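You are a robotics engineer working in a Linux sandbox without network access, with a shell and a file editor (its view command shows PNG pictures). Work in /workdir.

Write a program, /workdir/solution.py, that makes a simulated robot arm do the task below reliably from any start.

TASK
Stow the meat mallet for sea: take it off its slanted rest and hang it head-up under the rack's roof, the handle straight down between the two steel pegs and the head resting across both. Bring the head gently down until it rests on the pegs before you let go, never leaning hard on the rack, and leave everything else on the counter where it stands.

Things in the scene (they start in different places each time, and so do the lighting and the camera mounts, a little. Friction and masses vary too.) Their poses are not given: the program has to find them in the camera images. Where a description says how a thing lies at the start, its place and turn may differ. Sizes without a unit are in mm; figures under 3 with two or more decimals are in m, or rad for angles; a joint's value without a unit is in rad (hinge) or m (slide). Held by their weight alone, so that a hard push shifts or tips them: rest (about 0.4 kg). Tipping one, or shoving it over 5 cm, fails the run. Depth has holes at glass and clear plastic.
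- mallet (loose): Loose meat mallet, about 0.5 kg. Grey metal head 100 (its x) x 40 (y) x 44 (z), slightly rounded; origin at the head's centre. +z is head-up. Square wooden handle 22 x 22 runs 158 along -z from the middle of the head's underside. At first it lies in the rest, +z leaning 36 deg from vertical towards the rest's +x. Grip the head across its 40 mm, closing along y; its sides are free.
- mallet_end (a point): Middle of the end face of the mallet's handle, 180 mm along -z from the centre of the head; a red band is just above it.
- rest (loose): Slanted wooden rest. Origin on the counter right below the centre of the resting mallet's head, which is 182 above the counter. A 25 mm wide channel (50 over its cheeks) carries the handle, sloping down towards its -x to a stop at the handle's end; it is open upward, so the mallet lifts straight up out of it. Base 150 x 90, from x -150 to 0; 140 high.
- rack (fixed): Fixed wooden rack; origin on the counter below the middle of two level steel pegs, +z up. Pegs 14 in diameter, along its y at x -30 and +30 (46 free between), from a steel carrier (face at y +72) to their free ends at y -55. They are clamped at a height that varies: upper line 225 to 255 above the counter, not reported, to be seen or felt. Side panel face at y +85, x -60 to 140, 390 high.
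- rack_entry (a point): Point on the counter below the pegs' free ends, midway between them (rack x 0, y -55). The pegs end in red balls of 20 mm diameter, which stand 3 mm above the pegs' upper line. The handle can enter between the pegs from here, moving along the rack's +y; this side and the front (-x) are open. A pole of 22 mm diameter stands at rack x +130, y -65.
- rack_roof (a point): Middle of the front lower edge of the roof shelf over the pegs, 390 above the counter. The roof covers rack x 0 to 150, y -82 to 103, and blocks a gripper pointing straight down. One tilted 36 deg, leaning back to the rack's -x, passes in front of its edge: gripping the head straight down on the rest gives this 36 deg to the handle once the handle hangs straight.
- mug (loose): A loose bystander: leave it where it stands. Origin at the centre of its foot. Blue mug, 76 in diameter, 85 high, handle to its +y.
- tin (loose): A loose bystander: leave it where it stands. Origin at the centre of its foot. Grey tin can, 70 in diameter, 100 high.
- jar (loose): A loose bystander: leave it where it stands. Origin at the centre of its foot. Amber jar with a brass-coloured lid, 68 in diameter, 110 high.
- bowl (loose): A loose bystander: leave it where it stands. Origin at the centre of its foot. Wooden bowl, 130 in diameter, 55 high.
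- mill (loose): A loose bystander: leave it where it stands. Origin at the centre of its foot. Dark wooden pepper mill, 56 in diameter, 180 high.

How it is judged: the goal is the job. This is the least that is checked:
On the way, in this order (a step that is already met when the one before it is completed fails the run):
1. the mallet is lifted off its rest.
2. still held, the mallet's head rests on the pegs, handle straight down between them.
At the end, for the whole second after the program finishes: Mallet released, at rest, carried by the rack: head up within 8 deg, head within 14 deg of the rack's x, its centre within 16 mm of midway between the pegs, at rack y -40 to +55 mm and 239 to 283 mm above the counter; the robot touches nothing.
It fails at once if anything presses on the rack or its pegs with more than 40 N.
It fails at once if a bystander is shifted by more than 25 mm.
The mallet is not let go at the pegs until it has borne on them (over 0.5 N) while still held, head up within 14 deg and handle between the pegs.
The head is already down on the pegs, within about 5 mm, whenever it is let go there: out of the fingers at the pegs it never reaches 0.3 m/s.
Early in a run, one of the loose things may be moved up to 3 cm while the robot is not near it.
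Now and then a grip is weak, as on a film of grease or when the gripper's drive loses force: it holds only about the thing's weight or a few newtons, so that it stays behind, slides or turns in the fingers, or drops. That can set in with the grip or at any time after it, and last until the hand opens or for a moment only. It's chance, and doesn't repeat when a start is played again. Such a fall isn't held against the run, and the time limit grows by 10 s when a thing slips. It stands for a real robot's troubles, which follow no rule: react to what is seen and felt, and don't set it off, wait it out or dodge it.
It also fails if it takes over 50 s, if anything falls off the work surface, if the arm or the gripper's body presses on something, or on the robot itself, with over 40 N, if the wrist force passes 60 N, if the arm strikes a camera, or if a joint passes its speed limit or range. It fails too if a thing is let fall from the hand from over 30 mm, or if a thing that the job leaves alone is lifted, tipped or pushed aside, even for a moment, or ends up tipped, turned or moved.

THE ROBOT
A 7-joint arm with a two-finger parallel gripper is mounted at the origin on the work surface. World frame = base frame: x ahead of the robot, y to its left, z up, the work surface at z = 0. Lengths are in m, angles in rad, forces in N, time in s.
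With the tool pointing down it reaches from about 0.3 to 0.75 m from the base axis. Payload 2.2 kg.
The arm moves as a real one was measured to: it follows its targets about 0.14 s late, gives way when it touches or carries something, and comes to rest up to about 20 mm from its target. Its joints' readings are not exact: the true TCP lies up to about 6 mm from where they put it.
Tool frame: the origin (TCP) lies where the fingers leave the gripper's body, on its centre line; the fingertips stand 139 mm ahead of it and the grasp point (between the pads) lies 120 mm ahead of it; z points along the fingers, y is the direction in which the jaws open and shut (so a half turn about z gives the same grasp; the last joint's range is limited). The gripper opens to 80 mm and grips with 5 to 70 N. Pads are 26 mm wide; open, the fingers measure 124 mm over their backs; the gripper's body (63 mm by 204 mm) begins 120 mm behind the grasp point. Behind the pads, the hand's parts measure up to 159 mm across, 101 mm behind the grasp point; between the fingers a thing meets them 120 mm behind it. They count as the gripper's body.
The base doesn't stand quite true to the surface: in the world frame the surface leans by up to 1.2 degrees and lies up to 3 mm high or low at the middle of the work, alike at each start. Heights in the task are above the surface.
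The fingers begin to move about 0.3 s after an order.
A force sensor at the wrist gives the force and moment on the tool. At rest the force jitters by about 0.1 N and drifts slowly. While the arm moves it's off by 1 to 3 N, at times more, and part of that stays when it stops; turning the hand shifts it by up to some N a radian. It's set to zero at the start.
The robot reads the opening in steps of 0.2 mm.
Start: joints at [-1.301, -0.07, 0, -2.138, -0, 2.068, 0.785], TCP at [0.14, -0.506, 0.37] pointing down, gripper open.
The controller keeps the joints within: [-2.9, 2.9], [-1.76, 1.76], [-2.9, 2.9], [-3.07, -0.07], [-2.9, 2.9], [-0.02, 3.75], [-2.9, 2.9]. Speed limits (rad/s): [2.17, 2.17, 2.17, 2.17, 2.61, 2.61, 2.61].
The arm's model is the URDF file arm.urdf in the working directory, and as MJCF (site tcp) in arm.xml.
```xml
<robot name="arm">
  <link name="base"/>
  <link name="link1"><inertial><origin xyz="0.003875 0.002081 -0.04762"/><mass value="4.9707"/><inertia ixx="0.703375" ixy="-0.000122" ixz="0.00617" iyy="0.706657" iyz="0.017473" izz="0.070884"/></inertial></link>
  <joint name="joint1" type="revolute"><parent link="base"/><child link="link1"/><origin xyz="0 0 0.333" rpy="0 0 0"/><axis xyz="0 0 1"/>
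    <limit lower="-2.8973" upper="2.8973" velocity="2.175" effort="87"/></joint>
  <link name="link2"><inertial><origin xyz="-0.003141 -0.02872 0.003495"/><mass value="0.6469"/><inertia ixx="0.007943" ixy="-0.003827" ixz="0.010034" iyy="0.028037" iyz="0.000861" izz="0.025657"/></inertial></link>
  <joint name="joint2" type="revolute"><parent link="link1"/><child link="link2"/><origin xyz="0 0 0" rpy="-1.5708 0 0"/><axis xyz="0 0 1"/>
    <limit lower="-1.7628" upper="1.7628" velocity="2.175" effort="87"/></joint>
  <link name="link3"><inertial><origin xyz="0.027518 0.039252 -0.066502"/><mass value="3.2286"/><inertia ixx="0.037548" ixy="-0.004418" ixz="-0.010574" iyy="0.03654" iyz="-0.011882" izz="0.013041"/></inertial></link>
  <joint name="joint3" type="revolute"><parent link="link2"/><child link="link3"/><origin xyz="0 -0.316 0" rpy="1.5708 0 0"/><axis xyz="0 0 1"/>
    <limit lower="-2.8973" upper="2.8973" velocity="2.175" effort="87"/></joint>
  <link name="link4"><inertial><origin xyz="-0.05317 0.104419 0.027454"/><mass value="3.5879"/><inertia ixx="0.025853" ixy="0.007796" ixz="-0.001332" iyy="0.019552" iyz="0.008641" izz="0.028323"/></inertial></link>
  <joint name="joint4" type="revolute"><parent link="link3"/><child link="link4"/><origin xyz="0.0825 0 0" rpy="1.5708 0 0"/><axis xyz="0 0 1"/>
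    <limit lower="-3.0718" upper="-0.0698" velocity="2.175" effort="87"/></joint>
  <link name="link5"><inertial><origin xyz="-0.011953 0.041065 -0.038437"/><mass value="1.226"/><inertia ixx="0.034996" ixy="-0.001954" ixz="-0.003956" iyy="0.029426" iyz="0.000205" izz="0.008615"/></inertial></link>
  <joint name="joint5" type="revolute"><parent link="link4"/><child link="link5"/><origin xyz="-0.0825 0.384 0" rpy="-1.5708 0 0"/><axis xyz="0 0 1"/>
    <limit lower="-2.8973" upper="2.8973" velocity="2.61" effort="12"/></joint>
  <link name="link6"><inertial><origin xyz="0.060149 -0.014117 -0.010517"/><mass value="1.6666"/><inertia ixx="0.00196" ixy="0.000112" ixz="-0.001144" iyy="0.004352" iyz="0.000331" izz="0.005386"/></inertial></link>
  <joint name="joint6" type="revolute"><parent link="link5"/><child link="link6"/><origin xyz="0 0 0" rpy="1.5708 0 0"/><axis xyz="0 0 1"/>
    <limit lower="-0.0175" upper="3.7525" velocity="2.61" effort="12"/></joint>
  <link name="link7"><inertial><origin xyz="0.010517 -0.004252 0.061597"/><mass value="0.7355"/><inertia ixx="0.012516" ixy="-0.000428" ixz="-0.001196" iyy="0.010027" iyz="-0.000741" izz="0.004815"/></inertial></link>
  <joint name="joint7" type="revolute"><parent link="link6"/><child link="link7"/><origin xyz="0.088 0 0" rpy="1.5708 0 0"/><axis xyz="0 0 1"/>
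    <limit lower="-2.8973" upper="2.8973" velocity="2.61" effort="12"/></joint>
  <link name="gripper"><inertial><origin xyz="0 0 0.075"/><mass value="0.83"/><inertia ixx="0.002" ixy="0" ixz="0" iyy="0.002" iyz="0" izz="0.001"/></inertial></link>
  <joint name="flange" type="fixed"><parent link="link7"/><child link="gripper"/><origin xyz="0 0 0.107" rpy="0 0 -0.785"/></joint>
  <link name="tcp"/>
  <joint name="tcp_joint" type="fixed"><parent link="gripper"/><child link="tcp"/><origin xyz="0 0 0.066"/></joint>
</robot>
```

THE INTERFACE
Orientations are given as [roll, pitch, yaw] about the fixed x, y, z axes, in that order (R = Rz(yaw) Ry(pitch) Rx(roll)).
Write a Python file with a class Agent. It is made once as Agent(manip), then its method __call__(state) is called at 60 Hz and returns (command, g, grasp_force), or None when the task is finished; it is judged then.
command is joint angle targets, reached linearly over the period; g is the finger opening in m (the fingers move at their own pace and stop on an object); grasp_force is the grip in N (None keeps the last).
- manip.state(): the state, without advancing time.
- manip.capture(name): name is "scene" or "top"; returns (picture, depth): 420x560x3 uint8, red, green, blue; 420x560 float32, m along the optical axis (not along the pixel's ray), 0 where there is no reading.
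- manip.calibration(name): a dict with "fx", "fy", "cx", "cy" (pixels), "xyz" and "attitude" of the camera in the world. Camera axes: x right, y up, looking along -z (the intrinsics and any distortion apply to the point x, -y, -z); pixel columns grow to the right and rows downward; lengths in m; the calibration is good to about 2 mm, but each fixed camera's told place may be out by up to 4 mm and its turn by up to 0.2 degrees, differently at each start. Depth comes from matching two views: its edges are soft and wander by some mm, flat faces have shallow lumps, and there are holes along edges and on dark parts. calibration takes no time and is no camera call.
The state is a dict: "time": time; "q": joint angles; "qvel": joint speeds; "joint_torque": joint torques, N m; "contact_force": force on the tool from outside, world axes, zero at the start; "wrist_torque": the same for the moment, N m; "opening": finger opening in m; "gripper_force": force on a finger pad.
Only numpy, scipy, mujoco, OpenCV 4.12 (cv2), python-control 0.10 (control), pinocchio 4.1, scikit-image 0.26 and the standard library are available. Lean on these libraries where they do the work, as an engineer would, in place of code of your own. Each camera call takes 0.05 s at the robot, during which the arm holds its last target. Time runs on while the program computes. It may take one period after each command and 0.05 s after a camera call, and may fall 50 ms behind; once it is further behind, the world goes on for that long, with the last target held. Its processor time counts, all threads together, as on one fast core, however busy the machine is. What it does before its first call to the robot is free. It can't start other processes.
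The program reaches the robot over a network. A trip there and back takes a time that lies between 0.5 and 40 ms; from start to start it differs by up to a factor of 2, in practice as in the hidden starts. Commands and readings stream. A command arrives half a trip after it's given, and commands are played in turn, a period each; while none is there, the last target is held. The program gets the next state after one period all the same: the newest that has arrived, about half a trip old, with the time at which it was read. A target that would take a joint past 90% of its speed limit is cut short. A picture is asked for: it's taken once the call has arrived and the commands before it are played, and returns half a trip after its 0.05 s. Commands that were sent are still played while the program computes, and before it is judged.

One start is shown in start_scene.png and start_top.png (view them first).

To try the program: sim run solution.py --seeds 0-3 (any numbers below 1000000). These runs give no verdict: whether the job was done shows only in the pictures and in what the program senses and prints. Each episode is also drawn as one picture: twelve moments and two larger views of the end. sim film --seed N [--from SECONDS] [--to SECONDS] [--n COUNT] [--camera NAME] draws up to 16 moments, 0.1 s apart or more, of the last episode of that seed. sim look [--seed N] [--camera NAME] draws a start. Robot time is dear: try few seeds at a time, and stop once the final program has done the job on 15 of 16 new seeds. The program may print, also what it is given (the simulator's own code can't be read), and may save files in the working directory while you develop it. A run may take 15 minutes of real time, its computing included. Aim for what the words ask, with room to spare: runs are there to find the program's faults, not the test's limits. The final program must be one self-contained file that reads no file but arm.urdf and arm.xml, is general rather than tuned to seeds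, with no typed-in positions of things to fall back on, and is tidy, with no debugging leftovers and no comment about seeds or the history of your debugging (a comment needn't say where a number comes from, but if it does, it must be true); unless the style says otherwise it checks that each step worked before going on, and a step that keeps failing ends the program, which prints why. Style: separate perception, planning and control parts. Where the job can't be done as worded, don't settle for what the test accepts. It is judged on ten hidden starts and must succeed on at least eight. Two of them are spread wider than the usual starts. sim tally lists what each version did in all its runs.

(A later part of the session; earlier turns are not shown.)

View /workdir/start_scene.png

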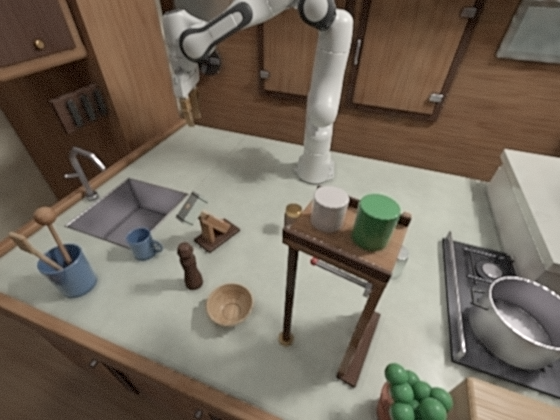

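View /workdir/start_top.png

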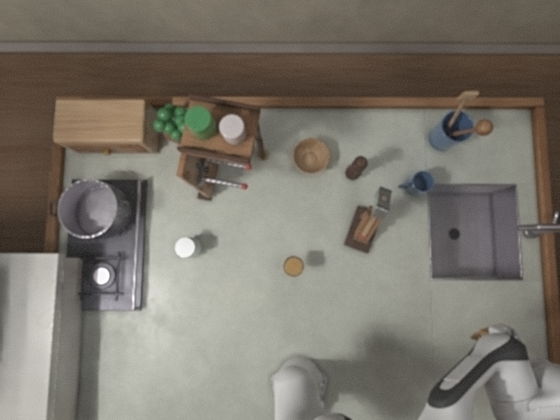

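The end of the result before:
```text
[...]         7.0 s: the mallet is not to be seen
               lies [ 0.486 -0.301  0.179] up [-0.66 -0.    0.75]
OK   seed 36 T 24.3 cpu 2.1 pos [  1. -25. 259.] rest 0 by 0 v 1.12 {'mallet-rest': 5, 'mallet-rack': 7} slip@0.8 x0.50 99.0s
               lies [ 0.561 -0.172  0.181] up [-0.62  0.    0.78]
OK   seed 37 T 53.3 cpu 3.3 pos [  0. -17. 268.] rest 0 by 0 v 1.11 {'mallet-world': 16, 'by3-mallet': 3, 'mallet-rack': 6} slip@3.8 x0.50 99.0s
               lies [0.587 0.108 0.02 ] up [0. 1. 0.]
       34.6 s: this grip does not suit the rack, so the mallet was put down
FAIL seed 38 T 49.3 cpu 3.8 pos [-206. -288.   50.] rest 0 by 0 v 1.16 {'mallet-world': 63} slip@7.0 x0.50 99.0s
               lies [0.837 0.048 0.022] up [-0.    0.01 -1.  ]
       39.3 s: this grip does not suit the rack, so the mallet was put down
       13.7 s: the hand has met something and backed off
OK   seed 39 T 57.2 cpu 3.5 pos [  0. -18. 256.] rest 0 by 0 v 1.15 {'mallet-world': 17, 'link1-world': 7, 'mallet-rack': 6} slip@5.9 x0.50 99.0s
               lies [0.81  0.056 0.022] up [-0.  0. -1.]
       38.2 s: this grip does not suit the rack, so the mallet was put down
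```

```bash
cd /workdir; cat > dev/hook.py <<'E'
import sys
C=S.Controller
if not hasattr(C,'of'): C.of=C.follow
def follow(s,path,speed,until):
    t=w.d.time; f=sys._getframe(1); n=[]
    while f and f.f_code.co_name!='_run': n.append(f.f_code.co_name); f=f.f_back
    r=yield from C.of(s,path,speed,until)
    if w.d.time>t+.05: print('        %.1f-%.1f'%(t,w.d.time),'/'.join(n[:0:-1]),s.hand[:3,3].round(3),s.hand[:3,2].round(1),'dq %.1f'%np.abs(np.diff(path,axis=0)).sum(0).max(),*(['STOP',s.state['q'].round(2),{k:v.round() for k,v in w.now.items() if 'link1' in k or 'mallet' in k},w.d.body('mallet').xpos.round(3),ag.scene.mallet[:3,3].round(3)] if r else []))
    return r
C.follow=follow
E
HOOK=dev/hook.py python dev/mock.py '[2,24,33,7]' 1 drop | sed 's/array//g' | cut -c1-300
```

```text
OK   seed 2 T 31.8 cpu 2.8 pos [ -1. -25. 250.] rack [0.52 0.2  0.13] rest [ 0.55 -0.12 -0.51] moved rest 0 by 0 v 1.11 {'mallet-rest': 6, 'mallet-rack': 8} slip@2.4 x0.50 99.0s
              0.4-5.0 _pick/_reach_for_mallet/_travel [ 0.536 -0.113  0.274] [ 0.1 -0.1 -1. ] dq 2.8
              5.6-6.8 _pick [ 0.546 -0.117  0.185] [ 0.1 -0.1 -1. ] dq 0.2
              7.9-9.6 _pick [ 0.545 -0.118  0.37 ] [ 0.1 -0.1 -1. ] dq 0.5
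              10.0-10.4 _hang/_travel [ 0.547 -0.117  0.373] [ 0.1 -0.1 -1. ] dq 0.8 STOP [-0.2  -0.13  0.   -1.92 -0.04  1.92 -2.04] {('mallet', 'rest'): ([ 1., -1., -9.])} [ 0.55  -0.12   0.177] [ 0.548 -0.12   0.366]
       10.4 s: the mallet has slipped out of the fingers
               lies [ 0.548 -0.118  0.182] up [-0.6   0.01  0.8 ]
              12.4-16.5 _pick/_reach_for_mallet/_travel [ 0.546 -0.118  0.276] [-0. -0. -1.] dq 3.1
              17.1-18.3 _pick [ 0.547 -0.118  0.185] [ 0. -0. -1.] dq 0.2
              19.4-21.0 _pick [ 0.546 -0.117  0.37 ] [-0.  0. -1.] dq 0.5
              21.5-23.3 _hang/_travel [ 0.554 -0.07   0.399] [ 0.6  0.1 -0.8] dq 0.8
              23.3-24.6 _hang/_travel [0.538 0.049 0.272] [ 0.6  0.1 -0.8] dq 0.4
              25.1-25.7 _hang/_straight [0.545 0.05  0.269] [ 0.6  0.1 -0.8] dq 0.0
              25.7-27.2 _hang/_seat/_straight [0.529 0.173 0.269] [ 0.6  0.1 -0.8] dq 0.4
              27.2-27.9 _hang/_seat/_lower_onto/_straight [0.53  0.173 0.257] [ 0.6  0.1 -0.8] dq 0.0
              27.9-28.9 _hang/_seat/_lower_onto/_straight [0.53  0.174 0.25 ] [ 0.6  0.1 -0.8] dq 0.1 STOP [ 0.1  -0.3   0.19 -2.68 -0.37  3.01  1.31] {('link1', 'mallet'): ([2., 1., 1.]), ('mallet', 'rack'): ([ 2.,  1., -4.])} [0.527 0.173 0.25 ] [0.534 0.051 0.272]
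              30.4-31.4 _let_go/_release [0.494 0.169 0.297] [ 0.6  0.1 -0.8] dq 0.2
OK   seed 24 T 49.6 cpu 2.7 pos [ -0. -17. 262.] rack [0.54 0.21 0.03] rest [ 0.54 -0.16  0.17] moved rest 0 by 7232609 v 1.10 {'mallet-world': 9, 'mallet-rack': 6} slip@3.0 x0.50 99.0s
              0.4-2.9 _pick/_reach_for_mallet/_travel [ 0.525 -0.163  0.273] [ 0.2  0.  -1. ] dq 1.0
              3.4-4.7 _pick [ 0.545 -0.157  0.186] [ 0.2  0.  -1. ] dq 0.2
              6.2-7.9 _pick [ 0.545 -0.156  0.369] [ 0.2  0.  -1. ] dq 0.5
              8.3-9.3 _hang/_travel [ 0.569 -0.192  0.359] [ 0.3 -0.3 -0.9] dq 1.8 STOP [-0.18 -0.22 -0.06 -2.19 -0.36  2.37  0.81] {} [ 0.568 -0.225  0.197] [ 0.547 -0.157  0.364]
        9.3 s: the mallet has slipped out of the fingers
               lies [ 0.652 -0.163  0.02 ] up [ 0. -1.  0.]
              11.5-13.1 _pick/_reach_for_mallet/_travel [ 0.606 -0.19   0.118] [ 0.  0. -1.] dq 0.8
              13.8-15.1 _pick [ 0.606 -0.189  0.028] [ 0.  0. -1.] dq 0.2
              16.1-18.8 _pick [ 0.604 -0.189  0.37 ] [ 0. -0. -1.] dq 0.8
              19.2-22.4 _hang/_travel [0.546 0.058 0.268] [-0.  1. -0.] dq 2.0
              22.9-26.2 _hang/_put_down/_travel [ 0.344 -0.296  0.074] [ 0.  0. -1.] dq 2.4
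              26.7-28.0 _hang/_put_down/_lower_onto/_straight [ 0.343 -0.297  0.042] [ 0.  0. -1.] dq 0.1
              28.0-29.5 _hang/_put_down/_lower_onto/_straight [ 0.343 -0.296  0.025] [ 0.  0. -1.] dq 0.1 STOP [-0.72  0.15  0.   -2.57  0.06  2.71 -0.95] {('mallet', 'world'): ([ 1., -0., -6.]), ('link1', 'mallet'): ([ 1., -0., -1.])} [ 0.372 -0.248  0.02 ] [0.546 0.072 0.319]
              30.6-31.6 _hang/_put_down/_release [ 0.343 -0.296  0.084] [ 0.  0. -1.] dq 0.2
       31.6 s: this grip does not suit the rack, so the mallet was put down
              32.3-33.6 _pick/_reach_for_mallet/_travel [ 0.331 -0.31   0.112] [-0.1 -0.2 -1. ] dq 0.4
              34.1-35.4 _pick [ 0.32  -0.327  0.026] [-0.1 -0.2 -1. ] dq 0.2
              36.4-39.0 _pick [ 0.319 -0.328  0.369] [-0.1 -0.2 -1. ] dq 0.9
              39.4-41.9 _hang/_travel [0.546 0.059 0.187] [-0.   1.  -0.2] dq 1.4
              42.3-42.9 _hang/_straight [0.546 0.059 0.188] [-0.   1.  -0.2] dq 0.0
              43.4-45.0 _hang/_seat/_straight [0.543 0.191 0.19 ] [-0.   1.  -0.2] dq 0.2
              45.0-45.7 _hang/_seat/_lower_onto/_straight [0.542 0.191 0.178] [-0.   1.  -0.2] dq 0.0
              45.7-46.7 _hang/_seat/_lower_onto/_straight [0.543 0.191 0.17 ] [-0.   1.  -0.2] dq 0.0 STOP [-0.24  0.47  0.1  -2.06  1.26  1.7  -1.75] {('link1', 'mallet'): ([2., 1., 1.]), ('mallet', 'rack'): ([ 2.,  1., -4.])} [0.54  0.197 0.262] [0.547 0.066 0.279]
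              48.2-49.2 _let_go/_release [0.545 0.134 0.183] [-0.   1.  -0.2] dq 0.1
FAIL seed 33 T 35.9 cpu 4.0 pos [ -5. -93.  20.] rack [0.56 0.24 0.16] rest [ 0.55 -0.21  0.06] moved rest 0 by 1 v 1.11 {'mallet-world': 27, 'by3-mallet': 9, 'link1-world': 29} slip@3.7 x0.50 99.0s
              0.4-2.7 _pick/_reach_for_mallet/_travel [ 0.528 -0.215  0.273] [ 0.2  0.  -1. ] dq 0.9
              3.3-4.5 _pick [ 0.547 -0.213  0.185] [ 0.2  0.  -1. ] dq 0.2
              5.6-7.2 _pick [ 0.546 -0.212  0.37 ] [ 0.2  0.  -1. ] dq 0.5
              7.7-9.4 _hang/_travel [ 0.65  -0.071  0.339] [ 0.7 -0.2 -0.6] dq 1.8 STOP [ 0.03 -0.15 -0.19 -2.34 -1.09  2.97  1.63] {('mallet', 'world'): ([  0.,  -7., -40.])} [ 0.65  -0.099  0.173] [ 0.55  -0.212  0.366]
        9.4 s: the mallet has slipped out of the fingers
               lies [0.611 0.114 0.057] up [ 0.79  0.48 -0.38]
       11.6 s: the mallet lies where no grip can reach it
              13.2-14.5 _pick/_reach_for_mallet/_travel [ 0.585 -0.049  0.396] [ 0.7 -0.2 -0.6] dq 0.3
              14.5-15.7 _pick/_reach_for_mallet/_travel [ 0.603 -0.167  0.427] [ 0.7 -0.2 -0.6] dq 0.4
              15.7-17.5 _pick/_reach_for_mallet/_travel [0.481 0.122 0.108] [ 0.4  0.1 -0.9] dq 0.7
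              18.0-19.1 _pick [0.516 0.132 0.03 ] [ 0.4  0.1 -0.9] dq 0.4 STOP [ 0.25  0.28  0.01 -2.65  0.01  3.39  0.78] {('link1', 'world'): ([ 10.,   2., -14.]), ('mallet', 'world'): ([-0., -0., -6.])} [0.573 0.149 0.02 ] [0.574 0.147 0.02 ]
              19.1-20.2 _pick [0.486 0.125 0.093] [ 0.4  0.1 -0.9] dq 0.3
              20.9-21.9 _pick/_reach_for_mallet/_travel [0.481 0.123 0.108] [ 0.4  0.1 -0.9] dq 0.1
              22.4-23.9 _pick [0.516 0.132 0.03 ] [ 0.4  0.1 -0.9] dq 0.4 STOP [ 0.4   0.28 -0.18 -2.64 -0.21  3.37  0.99] {('link1', 'world'): ([ 11.,   4., -16.]), ('mallet', 'world'): ([ 0.,  0., -6.])} [0.573 0.149 0.02 ] [0.574 0.147 0.02 ]
              23.9-25.2 _pick [0.487 0.125 0.094] [ 0.4  0.1 -0.9] dq 0.3
              25.9-27.2 _pick/_reach_for_mallet/_travel [0.481 0.122 0.108] [ 0.4  0.1 -0.9] dq 0.4
              27.7-28.9 _pick [0.516 0.132 0.03 ] [ 0.4  0.1 -0.9] dq 0.4 STOP [ 0.24  0.28  0.02 -2.65  0.03  3.36  0.76] {('link1', 'world'): ([ 10.,   2., -13.]), ('mallet', 'world'): ([-0.,  0., -6.])} [0.573 0.149 0.02 ] [0.574 0.147 0.02 ]
              28.9-30.0 _pick [0.487 0.124 0.093] [ 0.4  0.1 -0.9] dq 0.3
              30.7-31.8 _pick/_reach_for_mallet/_travel [0.48  0.123 0.107] [ 0.4  0.1 -0.9] dq 0.1
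              32.3-34.3 _pick [0.517 0.132 0.031] [ 0.4  0.1 -0.9] dq 0.7 STOP [ 0.46  0.29 -0.26 -2.64 -0.31  3.36  1.08] {('link1', 'world'): ([ 12.,   4., -16.]), ('mallet', 'world'): ([ 0., -0., -6.])} [0.573 0.149 0.02 ] [0.574 0.147 0.02 ]
              34.3-35.7 _pick [0.487 0.126 0.094] [ 0.4  0.1 -0.9] dq 0.3
       20.2 s: the hand has met something and backed off
OK   seed 7 T 52.3 cpu 3.1 pos [  0. -19. 254.] rack [0.6  0.29 0.11] rest [ 0.51 -0.08 -0.69] moved rest 0 by 0 v 1.11 {'mallet-world': 18, 'mallet-rack': 6} slip@3.5 x0.50 99.0s
              0.4-3.0 _pick/_reach_for_mallet/_travel [ 0.493 -0.074  0.273] [ 0.2 -0.1 -1. ] dq 1.1
              3.5-4.8 _pick [ 0.508 -0.084  0.185] [ 0.2 -0.1 -1. ] dq 0.2
              5.8-7.5 _pick [ 0.507 -0.085  0.37 ] [ 0.2 -0.1 -1. ] dq 0.5
              7.9-9.4 _hang/_travel [0.647 0.068 0.319] [ 0.8 -0.1 -0.6] dq 1.3 STOP [ 0.21 -0.12 -0.15 -2.33 -1.21  2.97  2.05] {('mallet', 'world'): ([ 0.,  0., -1.])} [0.658 0.064 0.178] [ 0.508 -0.085  0.366]
        9.4 s: the mallet has slipped out of the fingers
               lies [0.654 0.264 0.02 ] up [ 0. -1.  0.]
              11.6-15.4 _pick/_reach_for_mallet/_travel [0.653 0.165 0.108] [-0.   0.4 -0.9] dq 3.0
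              15.9-17.2 _pick [0.652 0.203 0.026] [ 0.   0.4 -0.9] dq 0.2
              18.3-19.3 _pick [0.652 0.204 0.106] [ 0.   0.4 -0.9] dq 0.1
              19.3-20.5 _pick [0.662 0.104 0.107] [ 0.   0.4 -0.9] dq 0.1
              20.5-22.7 _pick [0.662 0.104 0.37 ] [ 0.   0.4 -0.9] dq 0.5
              23.1-26.2 _hang/_put_down/_travel [ 0.323 -0.22   0.399] [ 0.4 -0.2 -0.9] dq 1.6
              26.2-28.3 _hang/_put_down/_travel [ 0.322 -0.22   0.066] [ 0.4 -0.2 -0.9] dq 1.1
              28.3-29.6 _hang/_put_down/_lower_onto/_straight [ 0.322 -0.22   0.034] [ 0.4 -0.2 -0.9] dq 0.3
              29.6-30.2 _hang/_put_down/_lower_onto/_straight [ 0.322 -0.22   0.029] [ 0.4 -0.2 -0.9] dq 0.1 STOP [-1.88 -0.62  1.71 -2.84  2.08  2.71 -0.68] {('mallet', 'world'): ([  6.,  -6., -15.]), ('link1', 'mallet'): ([  6.,  -6., -10.])} [ 0.37  -0.251  0.02 ] [0.663 0.163 0.364]
              31.2-32.8 _hang/_put_down/_release [ 0.301 -0.206  0.083] [ 0.3 -0.2 -0.9] dq 0.6
       32.8 s: this grip does not suit the rack, so the mallet was put down
              33.6-36.0 _pick/_reach_for_mallet/_travel [ 0.305 -0.213  0.113] [-0.2  0.1 -1. ] dq 1.7
              36.7-37.9 _pick [ 0.289 -0.2    0.026] [-0.2  0.1 -1. ] dq 0.3
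              39.0-41.6 _pick [ 0.288 -0.2    0.37 ] [-0.2  0.1 -1. ] dq 1.0
              42.0-45.0 _hang/_travel [0.618 0.135 0.178] [-0.1  1.  -0.3] dq 2.4
              45.4-46.0 _hang/_straight [0.618 0.134 0.173] [-0.1  1.  -0.2] dq 0.0
              46.0-47.6 _hang/_seat/_straight [0.603 0.265 0.174] [-0.1  1.  -0.2] dq 0.2
              47.6-48.3 _hang/_seat/_lower_onto/_straight [0.602 0.264 0.162] [-0.1  1.  -0.2] dq 0.0
              48.3-49.4 _hang/_seat/_lower_onto/_straight [0.603 0.265 0.154] [-0.1  1.  -0.2] dq 0.0 STOP [-0.22  0.7   0.26 -1.76  1.19  1.79 -1.62] {('link1', 'mallet'): ([1., 1., 1.]), ('mallet', 'rack'): ([ 1.,  1., -4.])} [0.604 0.275 0.254] [0.617 0.143 0.278]
              50.8-51.9 _let_go/_release [0.61  0.208 0.168] [-0.1  1.  -0.2] dq 0.1
```

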